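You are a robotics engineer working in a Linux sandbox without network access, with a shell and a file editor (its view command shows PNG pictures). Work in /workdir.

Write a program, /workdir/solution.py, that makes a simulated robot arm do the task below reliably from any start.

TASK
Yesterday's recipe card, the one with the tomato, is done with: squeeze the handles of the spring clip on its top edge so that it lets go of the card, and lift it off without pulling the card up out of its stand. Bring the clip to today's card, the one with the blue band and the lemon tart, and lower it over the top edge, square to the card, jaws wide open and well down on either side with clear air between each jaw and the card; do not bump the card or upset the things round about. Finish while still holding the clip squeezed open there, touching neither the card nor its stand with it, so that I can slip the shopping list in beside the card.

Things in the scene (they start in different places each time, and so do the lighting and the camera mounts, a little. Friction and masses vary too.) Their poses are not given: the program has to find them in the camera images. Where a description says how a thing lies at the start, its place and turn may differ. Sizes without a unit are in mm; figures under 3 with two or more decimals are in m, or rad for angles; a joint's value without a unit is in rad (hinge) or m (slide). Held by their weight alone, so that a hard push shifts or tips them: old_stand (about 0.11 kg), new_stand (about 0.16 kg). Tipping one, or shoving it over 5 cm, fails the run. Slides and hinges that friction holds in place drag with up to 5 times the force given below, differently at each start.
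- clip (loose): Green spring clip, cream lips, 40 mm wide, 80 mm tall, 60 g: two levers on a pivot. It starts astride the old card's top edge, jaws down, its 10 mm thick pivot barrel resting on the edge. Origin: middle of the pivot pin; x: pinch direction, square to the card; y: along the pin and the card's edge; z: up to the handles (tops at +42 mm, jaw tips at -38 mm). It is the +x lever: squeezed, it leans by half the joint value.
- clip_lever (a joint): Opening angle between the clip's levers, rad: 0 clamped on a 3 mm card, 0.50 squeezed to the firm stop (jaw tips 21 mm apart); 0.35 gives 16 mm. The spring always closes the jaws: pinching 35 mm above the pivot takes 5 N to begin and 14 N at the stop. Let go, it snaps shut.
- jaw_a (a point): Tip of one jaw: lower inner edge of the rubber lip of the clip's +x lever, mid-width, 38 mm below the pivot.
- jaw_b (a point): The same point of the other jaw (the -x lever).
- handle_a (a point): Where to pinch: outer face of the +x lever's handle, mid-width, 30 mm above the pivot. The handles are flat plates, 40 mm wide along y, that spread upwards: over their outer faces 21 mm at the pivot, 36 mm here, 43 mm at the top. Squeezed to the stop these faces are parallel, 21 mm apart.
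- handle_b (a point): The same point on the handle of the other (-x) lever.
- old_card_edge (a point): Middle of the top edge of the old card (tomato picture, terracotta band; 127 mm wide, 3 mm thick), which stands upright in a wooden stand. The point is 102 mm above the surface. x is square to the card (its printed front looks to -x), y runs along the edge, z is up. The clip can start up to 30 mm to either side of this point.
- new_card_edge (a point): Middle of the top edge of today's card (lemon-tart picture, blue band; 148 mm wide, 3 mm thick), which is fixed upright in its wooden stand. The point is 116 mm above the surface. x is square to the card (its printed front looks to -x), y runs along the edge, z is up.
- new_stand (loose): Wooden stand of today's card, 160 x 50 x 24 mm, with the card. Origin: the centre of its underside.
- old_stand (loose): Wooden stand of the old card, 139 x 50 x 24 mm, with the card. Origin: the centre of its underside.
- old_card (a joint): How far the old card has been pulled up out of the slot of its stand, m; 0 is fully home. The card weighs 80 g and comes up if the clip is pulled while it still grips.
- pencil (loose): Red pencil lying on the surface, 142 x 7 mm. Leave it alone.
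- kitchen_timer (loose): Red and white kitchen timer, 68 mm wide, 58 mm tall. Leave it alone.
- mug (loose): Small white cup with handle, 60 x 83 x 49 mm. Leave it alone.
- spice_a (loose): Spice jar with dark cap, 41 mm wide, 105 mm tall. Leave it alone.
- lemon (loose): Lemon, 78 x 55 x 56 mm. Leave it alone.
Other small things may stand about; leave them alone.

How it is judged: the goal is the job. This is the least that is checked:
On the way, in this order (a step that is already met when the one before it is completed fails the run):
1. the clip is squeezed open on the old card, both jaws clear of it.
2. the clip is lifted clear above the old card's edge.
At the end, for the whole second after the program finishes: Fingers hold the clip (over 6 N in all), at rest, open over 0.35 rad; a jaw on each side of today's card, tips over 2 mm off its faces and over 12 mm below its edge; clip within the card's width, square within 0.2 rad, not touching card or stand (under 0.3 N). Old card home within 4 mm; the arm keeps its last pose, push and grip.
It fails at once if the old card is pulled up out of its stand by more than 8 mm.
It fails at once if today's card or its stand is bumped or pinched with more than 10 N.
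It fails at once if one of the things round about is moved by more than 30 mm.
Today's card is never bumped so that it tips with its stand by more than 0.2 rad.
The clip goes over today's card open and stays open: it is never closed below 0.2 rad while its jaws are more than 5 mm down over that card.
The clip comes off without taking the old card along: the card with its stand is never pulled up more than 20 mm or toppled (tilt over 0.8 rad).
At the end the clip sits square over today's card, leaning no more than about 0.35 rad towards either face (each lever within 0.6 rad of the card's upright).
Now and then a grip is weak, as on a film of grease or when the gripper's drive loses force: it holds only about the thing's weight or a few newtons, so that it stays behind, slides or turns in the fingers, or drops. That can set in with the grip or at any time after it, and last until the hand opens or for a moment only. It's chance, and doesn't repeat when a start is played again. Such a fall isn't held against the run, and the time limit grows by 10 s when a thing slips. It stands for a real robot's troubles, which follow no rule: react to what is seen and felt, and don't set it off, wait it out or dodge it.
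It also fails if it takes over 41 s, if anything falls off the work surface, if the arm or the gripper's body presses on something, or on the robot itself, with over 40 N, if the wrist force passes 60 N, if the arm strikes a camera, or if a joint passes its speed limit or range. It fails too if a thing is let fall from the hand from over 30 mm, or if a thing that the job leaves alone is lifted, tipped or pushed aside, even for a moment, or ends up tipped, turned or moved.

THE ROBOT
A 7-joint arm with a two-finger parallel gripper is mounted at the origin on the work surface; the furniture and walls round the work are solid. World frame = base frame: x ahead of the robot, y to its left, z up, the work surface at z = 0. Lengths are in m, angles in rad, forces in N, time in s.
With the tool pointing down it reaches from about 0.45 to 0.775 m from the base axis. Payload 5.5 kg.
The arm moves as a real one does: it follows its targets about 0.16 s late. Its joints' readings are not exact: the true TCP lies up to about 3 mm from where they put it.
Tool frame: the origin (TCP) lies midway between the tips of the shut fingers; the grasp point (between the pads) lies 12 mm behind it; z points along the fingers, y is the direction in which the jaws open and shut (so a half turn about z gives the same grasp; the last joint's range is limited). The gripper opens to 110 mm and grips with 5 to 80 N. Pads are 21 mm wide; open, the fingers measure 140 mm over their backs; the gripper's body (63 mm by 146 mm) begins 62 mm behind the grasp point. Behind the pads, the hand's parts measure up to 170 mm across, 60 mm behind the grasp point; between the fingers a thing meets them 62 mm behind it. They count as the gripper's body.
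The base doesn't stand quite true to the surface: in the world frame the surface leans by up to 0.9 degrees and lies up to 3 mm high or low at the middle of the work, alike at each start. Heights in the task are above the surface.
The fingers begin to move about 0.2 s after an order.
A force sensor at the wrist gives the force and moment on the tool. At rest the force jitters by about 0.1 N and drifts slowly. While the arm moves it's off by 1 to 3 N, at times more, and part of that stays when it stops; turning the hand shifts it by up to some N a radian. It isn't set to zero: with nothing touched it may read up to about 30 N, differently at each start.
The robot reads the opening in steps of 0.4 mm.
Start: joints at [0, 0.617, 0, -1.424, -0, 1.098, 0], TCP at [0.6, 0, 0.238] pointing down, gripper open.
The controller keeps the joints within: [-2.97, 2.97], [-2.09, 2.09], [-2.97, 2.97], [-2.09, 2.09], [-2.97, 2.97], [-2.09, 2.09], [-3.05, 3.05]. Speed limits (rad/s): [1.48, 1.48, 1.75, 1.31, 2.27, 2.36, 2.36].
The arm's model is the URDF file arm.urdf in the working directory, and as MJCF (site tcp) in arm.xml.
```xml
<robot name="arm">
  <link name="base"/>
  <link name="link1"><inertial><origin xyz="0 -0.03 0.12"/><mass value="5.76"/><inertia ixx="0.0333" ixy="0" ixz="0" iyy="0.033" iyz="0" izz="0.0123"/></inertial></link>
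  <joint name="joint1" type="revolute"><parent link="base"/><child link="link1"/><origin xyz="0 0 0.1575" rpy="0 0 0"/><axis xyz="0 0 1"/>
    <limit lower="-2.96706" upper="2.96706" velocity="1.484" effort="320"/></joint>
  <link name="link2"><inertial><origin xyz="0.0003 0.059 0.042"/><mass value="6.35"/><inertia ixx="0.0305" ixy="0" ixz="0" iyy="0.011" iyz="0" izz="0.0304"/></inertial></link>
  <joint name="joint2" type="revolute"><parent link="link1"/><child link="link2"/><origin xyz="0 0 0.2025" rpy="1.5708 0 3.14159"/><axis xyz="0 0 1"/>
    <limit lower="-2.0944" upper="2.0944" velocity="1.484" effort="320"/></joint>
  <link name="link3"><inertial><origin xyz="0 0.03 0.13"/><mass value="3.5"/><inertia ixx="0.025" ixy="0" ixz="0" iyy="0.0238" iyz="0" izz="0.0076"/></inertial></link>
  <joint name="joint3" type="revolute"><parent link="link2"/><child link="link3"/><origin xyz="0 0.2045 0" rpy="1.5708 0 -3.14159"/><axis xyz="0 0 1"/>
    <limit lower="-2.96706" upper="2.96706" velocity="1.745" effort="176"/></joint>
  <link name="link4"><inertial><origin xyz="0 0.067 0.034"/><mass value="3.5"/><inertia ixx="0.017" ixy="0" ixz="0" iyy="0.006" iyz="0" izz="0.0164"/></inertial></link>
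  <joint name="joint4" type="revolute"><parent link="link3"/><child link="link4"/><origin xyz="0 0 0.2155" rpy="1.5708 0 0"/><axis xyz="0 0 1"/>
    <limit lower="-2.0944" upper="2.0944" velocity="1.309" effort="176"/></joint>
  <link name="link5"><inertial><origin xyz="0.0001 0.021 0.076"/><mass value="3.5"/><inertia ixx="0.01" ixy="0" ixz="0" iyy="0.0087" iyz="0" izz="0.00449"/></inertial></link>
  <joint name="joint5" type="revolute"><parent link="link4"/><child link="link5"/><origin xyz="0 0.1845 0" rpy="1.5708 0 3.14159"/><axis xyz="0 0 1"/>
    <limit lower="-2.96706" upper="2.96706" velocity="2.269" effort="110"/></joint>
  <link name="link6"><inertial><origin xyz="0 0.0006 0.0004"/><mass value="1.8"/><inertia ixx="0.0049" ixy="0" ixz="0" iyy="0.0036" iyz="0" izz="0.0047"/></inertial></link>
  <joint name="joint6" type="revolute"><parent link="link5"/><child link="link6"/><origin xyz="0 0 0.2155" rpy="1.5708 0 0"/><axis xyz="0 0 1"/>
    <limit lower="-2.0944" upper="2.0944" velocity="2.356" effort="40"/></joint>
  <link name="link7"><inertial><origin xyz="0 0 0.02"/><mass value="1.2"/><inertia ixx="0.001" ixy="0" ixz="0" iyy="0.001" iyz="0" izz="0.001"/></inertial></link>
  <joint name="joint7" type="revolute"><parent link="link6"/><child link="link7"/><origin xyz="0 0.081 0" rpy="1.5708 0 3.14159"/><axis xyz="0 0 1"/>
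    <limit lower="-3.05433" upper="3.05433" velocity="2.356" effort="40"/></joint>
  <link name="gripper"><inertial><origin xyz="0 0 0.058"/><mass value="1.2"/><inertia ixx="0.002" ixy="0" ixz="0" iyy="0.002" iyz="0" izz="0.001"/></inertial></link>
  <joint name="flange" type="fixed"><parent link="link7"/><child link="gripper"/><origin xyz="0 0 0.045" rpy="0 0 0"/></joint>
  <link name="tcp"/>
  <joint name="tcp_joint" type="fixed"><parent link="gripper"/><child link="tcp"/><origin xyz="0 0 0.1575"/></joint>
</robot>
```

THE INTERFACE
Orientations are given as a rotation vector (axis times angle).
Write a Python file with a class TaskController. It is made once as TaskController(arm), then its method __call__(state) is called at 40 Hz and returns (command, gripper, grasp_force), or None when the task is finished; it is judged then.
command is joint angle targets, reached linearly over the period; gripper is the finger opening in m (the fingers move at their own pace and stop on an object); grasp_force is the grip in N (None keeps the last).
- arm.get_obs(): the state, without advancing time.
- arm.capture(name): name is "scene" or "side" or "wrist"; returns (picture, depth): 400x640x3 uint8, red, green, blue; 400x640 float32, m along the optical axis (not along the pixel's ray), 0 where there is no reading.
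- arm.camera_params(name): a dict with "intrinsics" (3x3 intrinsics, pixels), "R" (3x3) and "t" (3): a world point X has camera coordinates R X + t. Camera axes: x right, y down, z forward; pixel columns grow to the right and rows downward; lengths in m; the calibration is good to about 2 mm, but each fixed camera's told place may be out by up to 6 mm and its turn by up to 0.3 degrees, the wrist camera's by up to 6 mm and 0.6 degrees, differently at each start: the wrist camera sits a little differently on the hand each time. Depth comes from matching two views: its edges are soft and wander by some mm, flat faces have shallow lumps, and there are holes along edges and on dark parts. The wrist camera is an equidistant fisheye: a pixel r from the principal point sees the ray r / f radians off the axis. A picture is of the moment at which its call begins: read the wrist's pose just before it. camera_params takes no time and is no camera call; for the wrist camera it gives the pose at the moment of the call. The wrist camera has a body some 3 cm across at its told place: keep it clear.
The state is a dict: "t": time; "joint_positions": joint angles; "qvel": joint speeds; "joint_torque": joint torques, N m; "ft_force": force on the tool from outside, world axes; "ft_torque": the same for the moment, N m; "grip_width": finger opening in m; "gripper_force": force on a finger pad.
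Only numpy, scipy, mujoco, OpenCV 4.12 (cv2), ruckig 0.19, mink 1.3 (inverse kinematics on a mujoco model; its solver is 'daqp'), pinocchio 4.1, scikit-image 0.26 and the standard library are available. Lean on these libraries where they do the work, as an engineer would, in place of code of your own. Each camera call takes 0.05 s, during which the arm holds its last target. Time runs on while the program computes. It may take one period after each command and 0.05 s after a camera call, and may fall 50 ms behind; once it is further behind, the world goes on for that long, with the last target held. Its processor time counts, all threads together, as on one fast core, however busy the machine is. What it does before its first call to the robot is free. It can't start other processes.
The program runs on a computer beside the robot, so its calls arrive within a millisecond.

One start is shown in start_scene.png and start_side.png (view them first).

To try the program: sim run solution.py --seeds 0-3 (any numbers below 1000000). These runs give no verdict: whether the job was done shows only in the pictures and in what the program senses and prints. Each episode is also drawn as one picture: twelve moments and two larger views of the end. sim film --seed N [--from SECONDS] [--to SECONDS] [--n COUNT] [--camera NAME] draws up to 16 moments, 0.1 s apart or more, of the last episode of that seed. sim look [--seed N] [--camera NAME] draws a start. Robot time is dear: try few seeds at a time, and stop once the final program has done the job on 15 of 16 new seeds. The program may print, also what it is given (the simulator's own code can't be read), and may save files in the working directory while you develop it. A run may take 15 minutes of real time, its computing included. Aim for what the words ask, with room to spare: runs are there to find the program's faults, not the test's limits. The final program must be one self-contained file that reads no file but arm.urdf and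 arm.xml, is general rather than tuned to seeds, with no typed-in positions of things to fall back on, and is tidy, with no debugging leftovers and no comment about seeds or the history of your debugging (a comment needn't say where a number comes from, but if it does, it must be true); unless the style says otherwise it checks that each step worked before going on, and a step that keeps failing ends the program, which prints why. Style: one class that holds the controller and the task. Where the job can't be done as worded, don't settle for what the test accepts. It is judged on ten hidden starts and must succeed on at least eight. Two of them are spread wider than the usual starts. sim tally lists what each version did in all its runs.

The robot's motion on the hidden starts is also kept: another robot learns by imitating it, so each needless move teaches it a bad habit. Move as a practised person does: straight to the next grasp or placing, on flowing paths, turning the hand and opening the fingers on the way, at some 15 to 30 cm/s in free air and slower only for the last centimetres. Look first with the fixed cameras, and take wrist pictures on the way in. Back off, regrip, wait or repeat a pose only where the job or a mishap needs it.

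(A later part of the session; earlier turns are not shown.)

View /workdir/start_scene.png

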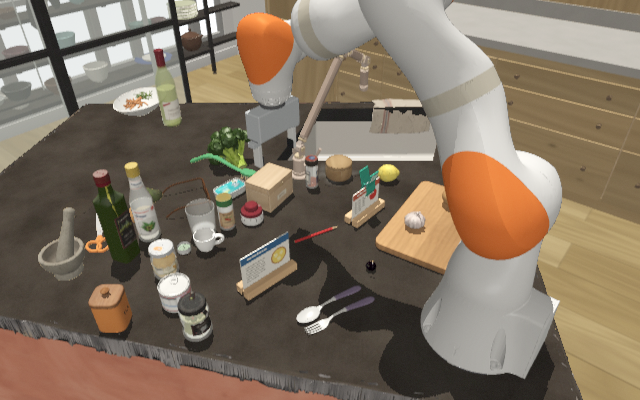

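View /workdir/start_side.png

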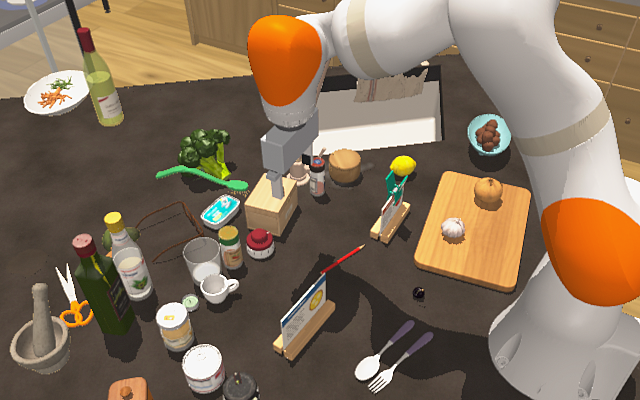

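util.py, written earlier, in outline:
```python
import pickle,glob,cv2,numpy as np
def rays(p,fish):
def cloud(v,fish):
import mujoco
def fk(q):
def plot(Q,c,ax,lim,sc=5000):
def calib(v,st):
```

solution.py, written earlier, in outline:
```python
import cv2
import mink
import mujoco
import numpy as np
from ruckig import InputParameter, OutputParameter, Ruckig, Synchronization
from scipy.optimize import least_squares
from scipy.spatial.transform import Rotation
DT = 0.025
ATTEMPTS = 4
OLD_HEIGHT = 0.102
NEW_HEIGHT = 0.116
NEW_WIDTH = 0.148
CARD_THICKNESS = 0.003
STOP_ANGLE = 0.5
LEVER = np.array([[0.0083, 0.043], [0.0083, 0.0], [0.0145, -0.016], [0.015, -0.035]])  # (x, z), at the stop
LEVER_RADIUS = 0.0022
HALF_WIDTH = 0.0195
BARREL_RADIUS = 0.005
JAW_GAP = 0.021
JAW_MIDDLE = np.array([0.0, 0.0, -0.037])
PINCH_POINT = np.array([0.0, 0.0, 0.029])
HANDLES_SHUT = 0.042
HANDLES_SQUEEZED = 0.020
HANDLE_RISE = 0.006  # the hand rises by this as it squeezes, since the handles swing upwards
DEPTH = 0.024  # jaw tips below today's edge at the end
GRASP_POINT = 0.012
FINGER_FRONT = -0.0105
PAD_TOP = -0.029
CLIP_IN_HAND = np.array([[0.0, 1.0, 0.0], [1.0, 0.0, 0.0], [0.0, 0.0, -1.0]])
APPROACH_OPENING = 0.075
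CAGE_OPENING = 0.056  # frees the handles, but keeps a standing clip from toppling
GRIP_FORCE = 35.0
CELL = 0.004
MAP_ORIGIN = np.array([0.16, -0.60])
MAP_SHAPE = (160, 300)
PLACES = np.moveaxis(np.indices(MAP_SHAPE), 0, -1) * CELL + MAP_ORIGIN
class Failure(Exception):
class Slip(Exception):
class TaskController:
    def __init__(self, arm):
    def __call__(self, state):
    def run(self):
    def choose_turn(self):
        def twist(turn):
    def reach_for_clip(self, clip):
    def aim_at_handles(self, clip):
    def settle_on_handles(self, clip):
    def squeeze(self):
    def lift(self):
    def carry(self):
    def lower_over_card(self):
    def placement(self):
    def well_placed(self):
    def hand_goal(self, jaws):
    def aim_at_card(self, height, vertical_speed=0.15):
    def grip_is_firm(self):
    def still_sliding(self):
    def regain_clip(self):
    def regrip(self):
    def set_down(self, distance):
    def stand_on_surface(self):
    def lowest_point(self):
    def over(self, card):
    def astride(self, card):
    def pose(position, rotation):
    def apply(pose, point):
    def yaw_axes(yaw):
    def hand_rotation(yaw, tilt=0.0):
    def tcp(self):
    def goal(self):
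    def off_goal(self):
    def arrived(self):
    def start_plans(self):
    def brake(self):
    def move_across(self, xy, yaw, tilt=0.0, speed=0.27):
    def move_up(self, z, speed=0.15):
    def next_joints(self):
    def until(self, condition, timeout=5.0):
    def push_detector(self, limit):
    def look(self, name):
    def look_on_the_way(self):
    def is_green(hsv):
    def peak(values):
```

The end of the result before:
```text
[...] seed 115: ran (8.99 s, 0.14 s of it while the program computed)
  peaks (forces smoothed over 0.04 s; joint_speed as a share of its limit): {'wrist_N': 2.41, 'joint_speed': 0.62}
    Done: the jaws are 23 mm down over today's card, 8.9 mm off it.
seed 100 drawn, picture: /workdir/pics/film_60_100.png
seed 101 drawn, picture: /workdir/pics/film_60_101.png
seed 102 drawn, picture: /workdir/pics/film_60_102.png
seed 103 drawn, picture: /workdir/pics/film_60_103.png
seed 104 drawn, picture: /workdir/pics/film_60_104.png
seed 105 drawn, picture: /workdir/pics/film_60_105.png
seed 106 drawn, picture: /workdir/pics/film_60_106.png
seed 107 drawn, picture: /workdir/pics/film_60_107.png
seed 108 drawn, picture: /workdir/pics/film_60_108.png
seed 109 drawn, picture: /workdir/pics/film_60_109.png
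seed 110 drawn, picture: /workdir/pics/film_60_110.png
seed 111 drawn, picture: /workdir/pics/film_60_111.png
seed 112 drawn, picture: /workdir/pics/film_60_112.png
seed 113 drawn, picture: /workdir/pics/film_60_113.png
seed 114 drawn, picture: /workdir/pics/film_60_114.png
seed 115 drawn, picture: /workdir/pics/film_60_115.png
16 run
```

```bash
cd /workdir; python - <<'E'
import cv2,numpy as np
W=[];S=[]
for k in range(100,116):
    im=cv2.imread(f'pics/film_60_{k}.png'); W.append(cv2.resize(cv2.convertScaleAbs(im[800:1000,255:375],alpha=1.4),None,fx=2,fy=2,interpolation=cv2.INTER_CUBIC)); S.append(cv2.resize(im[745:1125,680:1160],(480,380)))
cv2.imwrite('v.png',np.vstack([np.hstack(W[:8]),np.hstack(W[8:])]))
cv2.imwrite('p.png',np.vstack([np.hstack(S[i:i+4]) for i in range(0,16,4)]))
E
sim tally | tail -8; sed -n 60,275p solution.py
```

View /workdir/v.png

View /workdir/p.png

```text
version 8, inj_c.py: 1 runs, on seeds 16; peak wrist force 19 N, highest fall 0 mm, largest shift of a thing to be left alone 0 mm
version 9, inj_d.py: 1 runs, on seeds 16; peak wrist force 12 N, highest fall 0 mm, largest shift of a thing to be left alone 0 mm
version 10, inj_a.py: 1 runs, on seeds 20; peak wrist force 14 N, highest fall 0 mm, largest shift of a thing to be left alone 0 mm
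version 11, inj_b.py: 1 runs, on seeds 21; peak wrist force 14 N, highest fall 0 mm, largest shift of a thing to be left alone 0 mm
version 12, inj_c.py: 1 runs, on seeds 22; peak wrist force 20 N, highest fall 0 mm, largest shift of a thing to be left alone 0 mm
version 13, inj_d.py: 1 runs, on seeds 23; peak wrist force 2 N, highest fall 0 mm, largest shift of a thing to be left alone 0 mm
version 14, inj_e.py: 1 runs, on seeds 24; peak wrist force 2 N, highest fall 0 mm, largest shift of a thing to be left alone 0 mm
version 15, solution.py as it stands: 16 runs, on seeds 100-115; peak wrist force 3 N, highest fall 0 mm, largest shift of a thing to be left alone 0 mm


class TaskController:
    def __init__(self, arm):
        self.arm = arm
        model = mujoco.MjModel.from_xml_path("arm.xml")
        model.jnt_range[:] *= 0.985  # keep the IK a little inside the joint limits
        self.commanded = mink.Configuration(model)
        self.measured = mink.Configuration(model)
        self.tcp_task = mink.FrameTask("tcp", "site", 1.0, 1.0)
        self.elbow_task = mink.PostureTask(model, np.array([0, 0, 0.05, 0, 0, 0, 0]))
        self.elbow_task.set_target(np.zeros(7))
        # Two planners, so that rising and sinking blend with the travel: (x, y, yaw, tilt) and z.
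        self.across = (Ruckig(4, DT), InputParameter(4), OutputParameter(4))
        self.upward = (Ruckig(1, DT), InputParameter(1), OutputParameter(1))
        self.across_left = self.upward_left = 0.0  # seconds
        self.extra_steps = 0
        self.opening = 0.11
        self.templates = self.card_templates()
        self.rays = {}
        self.mount_error = np.zeros(3)
        self.state = None
        self.surface = None  # z = a x + b y + c
        self.old = self.new = None  # middle of the top edge and yaw of each card
        self.edge_points = np.empty((0, 3))
        self.turn = 0.0  # hand yaw minus card yaw
        self.seat = None  # pose of the clip before it is squeezed
        self.held = None  # pose of the clip in the tool frame
        self.holding = False
        self.job = self.run()

    def __call__(self, state):
        self.state = state
        try:
            next(self.job)
        except StopIteration:
            return None
        except Failure as why:
            print(f"Stopped: {why}.")
            return None
        return self.next_joints(), self.opening, GRIP_FORCE

    # ------------------------------------------------------------------ task

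    def run(self):
        self.start_plans()
        self.calibrate_wrist()
        clip = self.survey()
        yield from self.reach_for_clip(clip)
        # The clip rests on the old edge, so the close view of it corrects both cards' heights.
        height_error = self.old[2] - (self.seat[2, 3] - BARREL_RADIUS)
        self.old[2] -= height_error
        self.new[2] -= height_error
        for attempt in range(ATTEMPTS):
            try:
                if attempt > 0:
                    yield from self.regain_clip()
                if not self.holding:
                    yield from self.squeeze()
                yield from self.lift()
                yield from self.carry()
                yield from self.lower_over_card()
                air, depth, _ = self.placement()
                print(f"Done: the jaws are {depth * 1000:.0f} mm down over today's card, {air * 1000:.1f} mm off it.")
                return
            except Slip as why:
                print(f"Slip at {self.state['t']:.1f} s: {why}.")
        raise Failure("the clip keeps slipping")

    def choose_turn(self):
        """Let the wrist camera lead on the way to today's card, if the last joint allows it."""
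        def twist(turn):
            return max(abs(card[3] + turn - np.arctan2(card[1], card[0])) for card in (self.old, self.new))

        ahead = (self.new - self.old)[:3] @ self.yaw_axes(self.new[3])[:, 1]
        self.turn = np.copysign(np.pi / 2, ahead)
        if twist(self.turn) > max(2.8, twist(-self.turn)):
            self.turn = -self.turn

    def reach_for_clip(self, clip):
        """Bring the open fingers round the handles, refining the clip's pose on the way."""
        self.opening = APPROACH_OPENING
        hover = clip[2, 3] + 0.068
        self.aim_at_handles(clip)
        yield
        self.move_up(hover, max(0.03, abs(self.tcp()[2, 3] - hover) / max(self.across_left, 0.3)))
        for time_left in (0.45, 0.15, 0.0, 0.0):
            yield from self.until(lambda: self.across_left <= time_left)
            seen = self.fit_clip(*(yield from self.look_on_the_way()), [clip], 0.0)
            if seen is not None:
                clip = seen
                self.aim_at_handles(clip)
                if time_left <= 0.15:
                    break
        else:
            raise Failure("the wrist camera does not find the clip")
        yield from self.until(lambda: self.off_goal() < 0.012)
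        yield from self.settle_on_handles(clip)

    def aim_at_handles(self, clip):
        pinch_axis = clip[:3, 0]
        yaw = np.arctan2(-pinch_axis[0], pinch_axis[1])
        self.move_across(self.apply(clip, PINCH_POINT), yaw)

    def settle_on_handles(self, clip):
        self.move_up(self.apply(clip, PINCH_POINT)[2] - GRASP_POINT, 0.1)
        pushed = self.push_detector(12.0)
        yield from self.until(lambda: pushed() or max(self.across_left, self.upward_left) < 0.25)
        self.opening = HANDLES_SHUT + 0.008
        yield from self.until(lambda: pushed() or max(self.across_left, self.upward_left) <= 0)
        if pushed():
            raise Failure("the fingers met something on their way to the handles")
        self.seat = clip

    def squeeze(self):
        top = self.goal()[2] + HANDLE_RISE
        while self.opening > HANDLES_SQUEEZED - 0.004:
            self.opening -= 0.07 * DT
            if self.opening < HANDLES_SHUT + 0.001:
                self.move_up(top, 0.02)
            yield
        self.opening = 0.0
        self.held = np.linalg.inv(self.tcp()) @ self.seat
        if not (yield from self.until(self.grip_is_firm, 0.6)):
            raise Slip("the handles do not reach their stop")
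        self.held = np.linalg.inv(self.tcp()) @ self.seat
        self.holding = True

    def lift(self):
        """Rise gently while the jaws are beside the old card, and see that the clip comes along."""
        carry_height = self.hand_goal(self.new[:3] + [0, 0, 0.03])[0][2]
        if self.astride(self.old):
            start = self.tcp()[2, 3]
            self.move_up(carry_height, 0.055)
            yield from self.until(lambda: self.tcp()[2, 3] > start + 0.012)
            if self.measure_held(*(yield from self.look_on_the_way())) > 0.006:
                raise Slip("the clip stays behind")
            yield from self.until(lambda: self.lowest_point() > self.old[2] - 0.004)
        self.move_up(carry_height, 0.15)
        clear = self.old[2] + 0.005 if self.over(self.old) else self.new[2] + 0.005
        if not (yield from self.until(lambda: self.lowest_point() > clear, 3.0)):
            raise Failure("the clip does not come clear")

    def carry(self):
        """Travel to just above today's card, measuring its edge and the held clip on the way."""
        self.aim_at_card(0.028)
        sightings = 0
        for time_left in (0.6, 0.15, 0.0, 0.0):
            yield from self.until(lambda: self.across_left <= time_left)
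            points, hsv = yield from self.look_on_the_way()
            if self.measure_held(points, hsv) > 0.004 and (yield from self.still_sliding()):
                raise Slip("the clip slides in the fingers")
            sightings += self.measure_edge(points, hsv)
            self.aim_at_card(0.018 if sightings else 0.028, 0.05)
            if sightings == 2:
                break
        if sightings == 0:
            raise Failure("the wrist camera does not find the edge of today's card")
        yield from self.until(lambda: self.across_left < 0.15 and self.off_goal() < 0.02)

    def lower_over_card(self):
        for _ in range(ATTEMPTS):
            self.aim_at_card(-DEPTH, 0.07)
            pushed = self.push_detector(7.0)
            yield from self.until(lambda: pushed() or self.arrived())
            bumped = pushed()
            if bumped:
                self.brake()
                self.move_up(self.hand_goal(self.new[:3] + [0, 0, 0.015])[0][2])
                yield from self.until(self.arrived)
            points, hsv = self.look("wrist")
            if self.measure_held(points, hsv) > 0.004 and (yield from self.still_sliding()):
                raise Slip("the clip slides in the fingers")
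            self.measure_edge(points, hsv)
            if bumped:
                self.aim_at_card(0.015)
                yield from self.until(self.arrived)
            elif self.well_placed():
                return
        raise Failure("the jaws do not come to stand clear on both sides of today's card")

    def placement(self):
        """The least air between a jaw and today's card, the jaws' depth, and their offset along the edge."""
        axes = self.yaw_axes(self.new[3])
        clip = self.tcp() @ self.held
        across, along, up = (self.apply(clip, JAW_MIDDLE) - self.new[:3]) @ axes
        air = (JAW_GAP - CARD_THICKNESS) / 2 - abs(across) - HALF_WIDTH * abs(clip[:3, 1] @ axes[:, 0])
        return air, -up, abs(along)

    def well_placed(self):
        air, depth, along = self.placement()
        upright = (self.tcp() @ self.held)[2, 2] > np.cos(0.15)
        return self.grip_is_firm() and upright and air > 0.0055 and abs(depth - DEPTH) < 0.004 and along < 0.025

    def hand_goal(self, jaws):
        """TCP position, yaw and tilt that put the upright clip's jaws at a point, square to today's card."""
        tilt = np.arctan2(self.held[0, 2], -self.held[2, 2])
        tilt = tilt if abs(tilt) > 0.07 else 0.0
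        yaw = self.new[3] + self.turn
        return jaws - self.hand_rotation(yaw, tilt) @ self.apply(self.held, JAW_MIDDLE), yaw, tilt

    def aim_at_card(self, height, vertical_speed=0.15):
        position, yaw, tilt = self.hand_goal(self.new[:3] + [0, 0, height])
        self.move_across(position, yaw, tilt)
        self.move_up(position[2], vertical_speed)

    # ------------------------------------------------------------------ slips

    def grip_is_firm(self):
        return abs(self.state["grip_width"] - HANDLES_SQUEEZED) < 0.0025 and self.state["gripper_force"] > 10.0

    def still_sliding(self):
        return self.measure_held(*(yield from self.look_on_the_way())) > 0.002

    def regain_clip(self):
        """Stop after a slip, see what became of the clip, and get ready to go on with it."""
```

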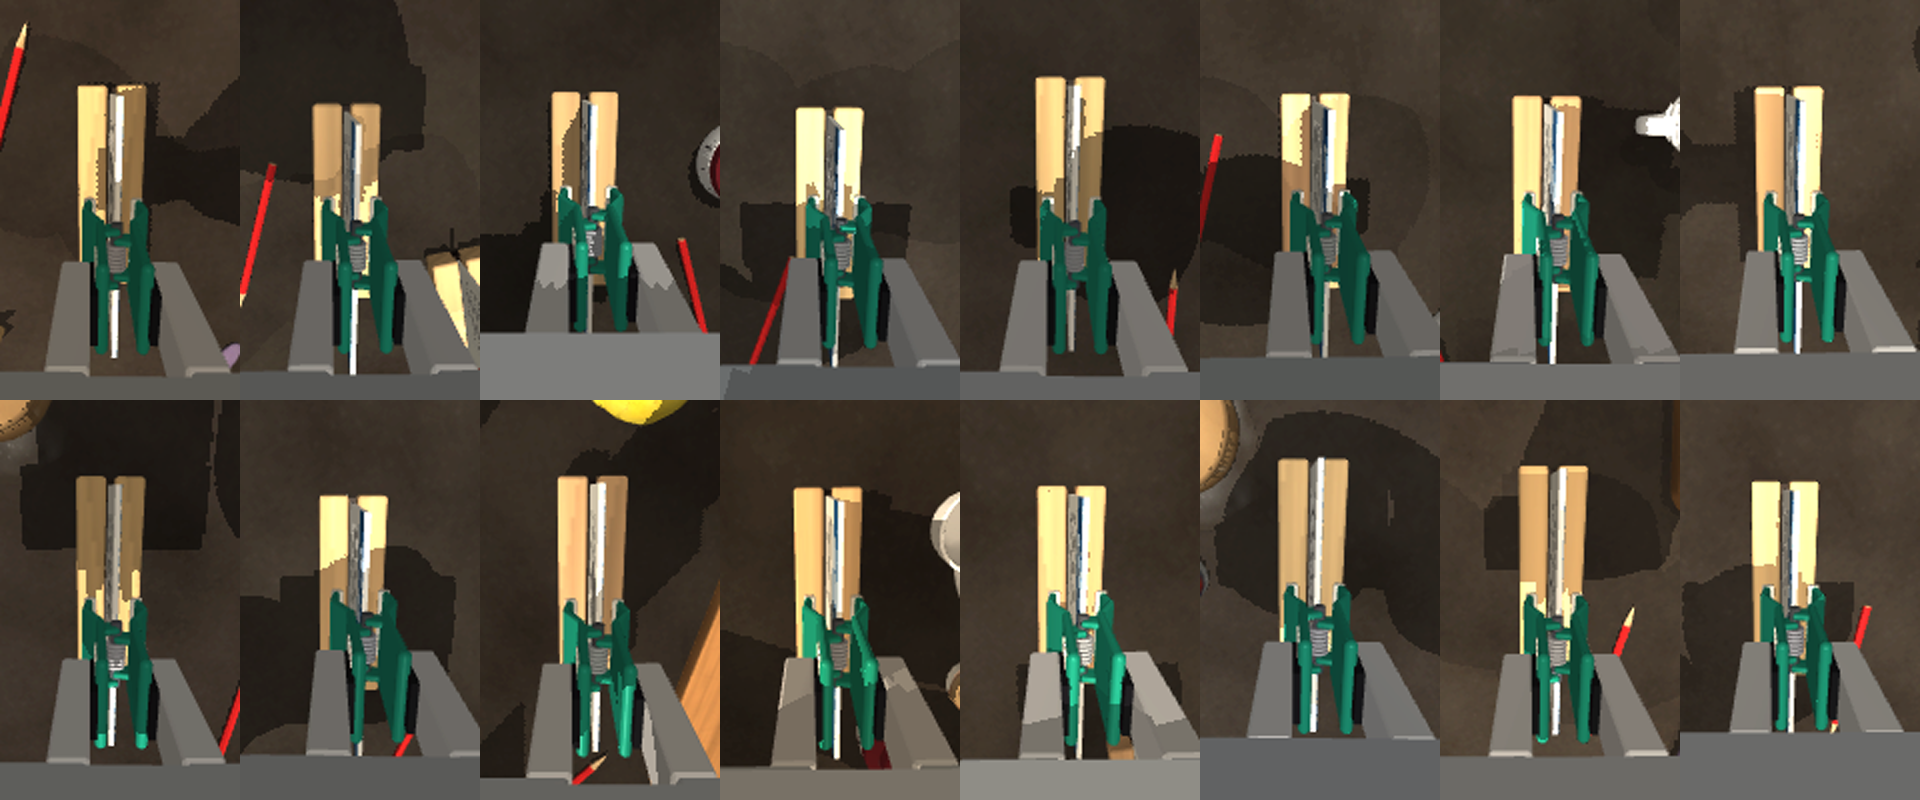

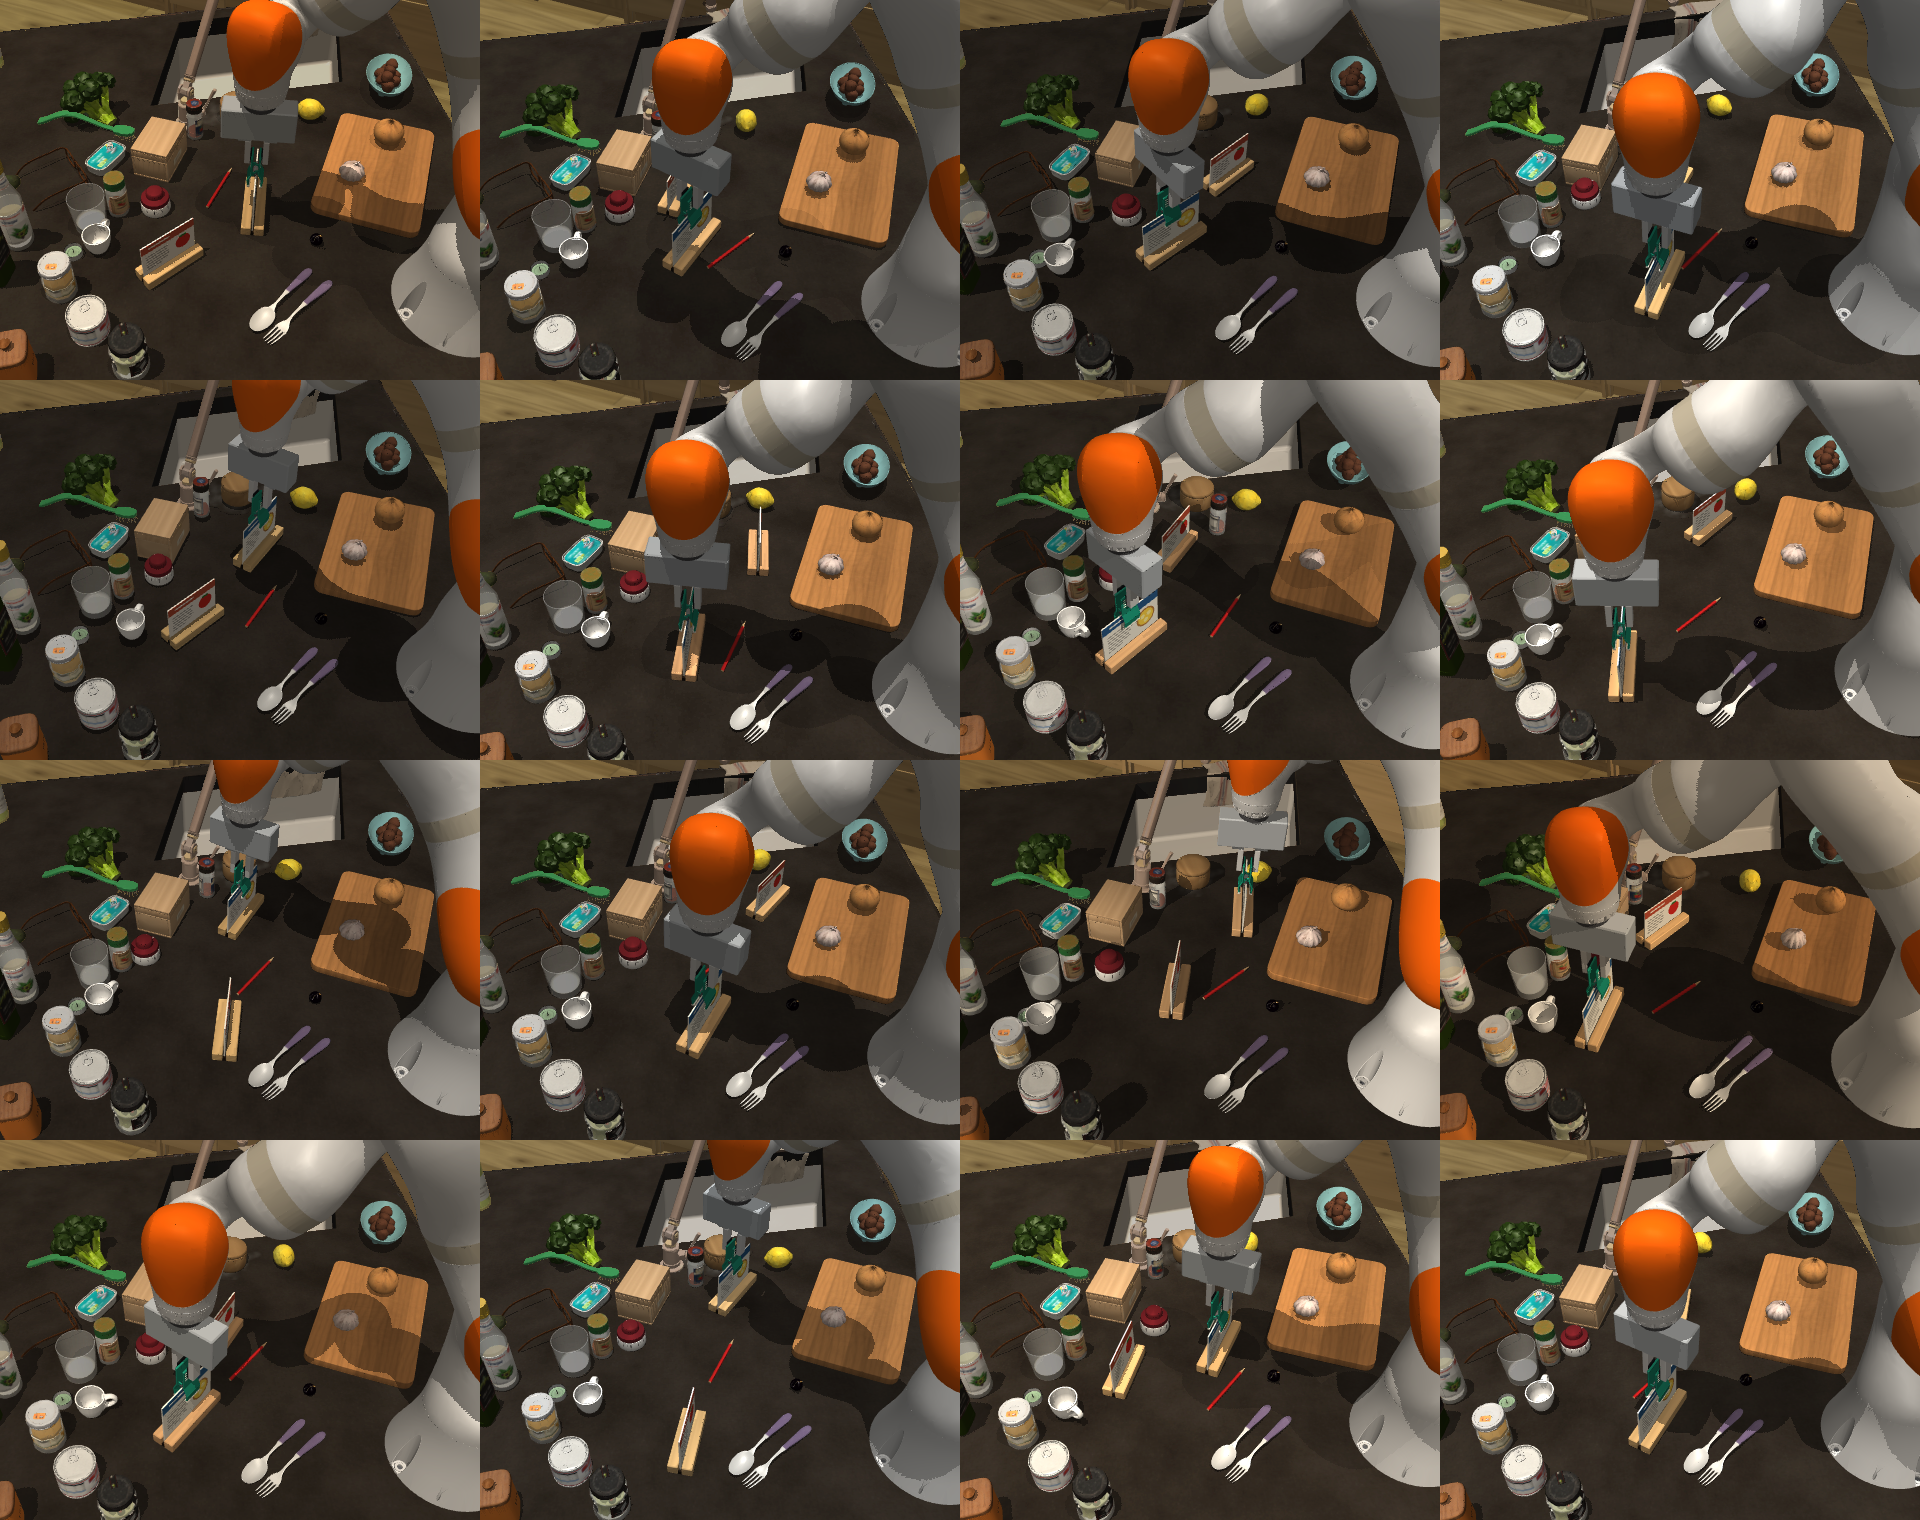

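```bash
cd /workdir; cat > replay.py <<'E'
from util import *
import solution
for f in ('r1134721','r971121','r2460595','r1695437','r636567'):
    log,pics,_=pickle.load(open(f'data/{f}.pkl','rb'))
    class Arm:
        n='wrist'
        def near(s,n): return min((p for p in pics if p[0]==n),key=lambda p:abs(p[1]['t']-s.t))
        def get_obs(s): return s.near('wrist')[1]
        def camera_params(s,n): return s.near(n)[2][2]
        def capture(s,n): return s.near(n)[2][:2]
    a=Arm(); c=solution.TaskController(a); print(f)
    for st,_ in log+[({**log[-1][0],'t':log[-1][0]['t']+.025*k},0) for k in range(1,600)]:
        a.t=st['t']
        if c(st) is None: break
E
python replay.py; mkdir -p dev_files; mv *.txt m_*.png v.png p.png data dev_files/; for f in *.py; do [ $f = solution.py ] || mv $f dev_files/; done; rm -rf __pycache__; ls; sim tally | tail -1
```

```text
r1134721
Slip at 4.0 s: the handles do not reach their stop.
Done: the jaws are 24 mm down over today's card, 8.5 mm off it.
r971121
Slip at 3.8 s: the grip gave way.
Done: the jaws are 24 mm down over today's card, 8.7 mm off it.
r2460595
Slip at 5.1 s: the grip gave way.
Stopped: the clip toppled when it was set down.
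r1695437
Slip at 5.5 s: the grip gave way.
Done: the jaws are 24 mm down over today's card, 8.6 mm off it.
r636567
Slip at 3.9 s: the grip gave way.
Done: the jaws are 23 mm down over today's card, 8.8 mm off it.
arm.urdf
arm.xml
dev_files
pics
solution.py
start_scene.png
start_side.png
version 15, solution.py as it stands: 16 runs, on seeds 100-115; peak wrist force 3 N, highest fall 0 mm, largest shift of a thing to be left alone 0 mm
```

```bash
cd /workdir/dev_files; cp ../arm.xml .; sed -e "s/for f in (.*/for f in ('r2460595',):/" -e "s/def capture(s,n): return/def capture(s,n): print('  asked at',round(s.t,2),'given picture from',round(s.near(n)[1]['t'],2),'goal',c.goal().round(3),'recorded tcp',c.tcp()[:3,3].round(3)); return/" replay.py > r2.py; PYTHONDONTWRITEBYTECODE=1 PYTHONPATH=.. python r2.py; python -c "
import pickle;print([round(p[1]['t'],2) for p in pickle.load(open('data/r2460595.pkl','rb'))[1]])"
```

```text
[0.0, 0.05, 0.1, 1.82, 2.15, 4.03, 5.55, 5.6, 7.65, 8.93, 11.55, 11.9, 13.15, 13.2, 13.25, 13.3]
Traceback (most recent call last):
  File "/workdir/dev_files/r2.py", line 1, in <module>
    from util import *
  File "/workdir/dev_files/util.py", line 1, in <module>
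    import pickle,glob,cv2,numpy as np
ModuleNotFoundError: No module named 'cv2'
```

```bash
cd /workdir/dev_files; sed -i '1i import sys; sys.path.append(".."); sys.dont_write_bytecode=True' r2.py; python r2.py
```

```text
r2460595
  asked at 0.0 given picture from 0.0 goal [0.6   0.    0.238] recorded tcp [0.6   0.    0.238]
  asked at 0.0 given picture from 0.05 goal [0.6   0.    0.238] recorded tcp [0.6   0.    0.238]
  asked at 0.0 given picture from 0.1 goal [0.6   0.    0.238] recorded tcp [0.6   0.    0.238]
  asked at 1.82 given picture from 1.82 goal [ 0.539 -0.065  0.171] recorded tcp [ 0.552 -0.051  0.194]
  asked at 2.15 given picture from 2.15 goal [ 0.548 -0.059  0.171] recorded tcp [ 0.545 -0.06   0.183]
  asked at 4.03 given picture from 4.03 goal [ 0.549 -0.059  0.211] recorded tcp [ 0.549 -0.059  0.149]
Slip at 5.1 s: the grip gave way.
  asked at 5.55 given picture from 5.55 goal [0.522 0.093 0.209] recorded tcp [0.524 0.087 0.209]
  asked at 5.55 given picture from 5.55 goal [0.522 0.093 0.209] recorded tcp [0.524 0.087 0.209]
  asked at 11.75 given picture from 11.9 goal [0.612 0.144 0.074] recorded tcp [0.54  0.145 0.205]
  asked at 18.55 given picture from 13.2 goal [0.612 0.144 0.064] recorded tcp [0.521 0.139 0.156]
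Stopped: the clip toppled when it was set down.
```

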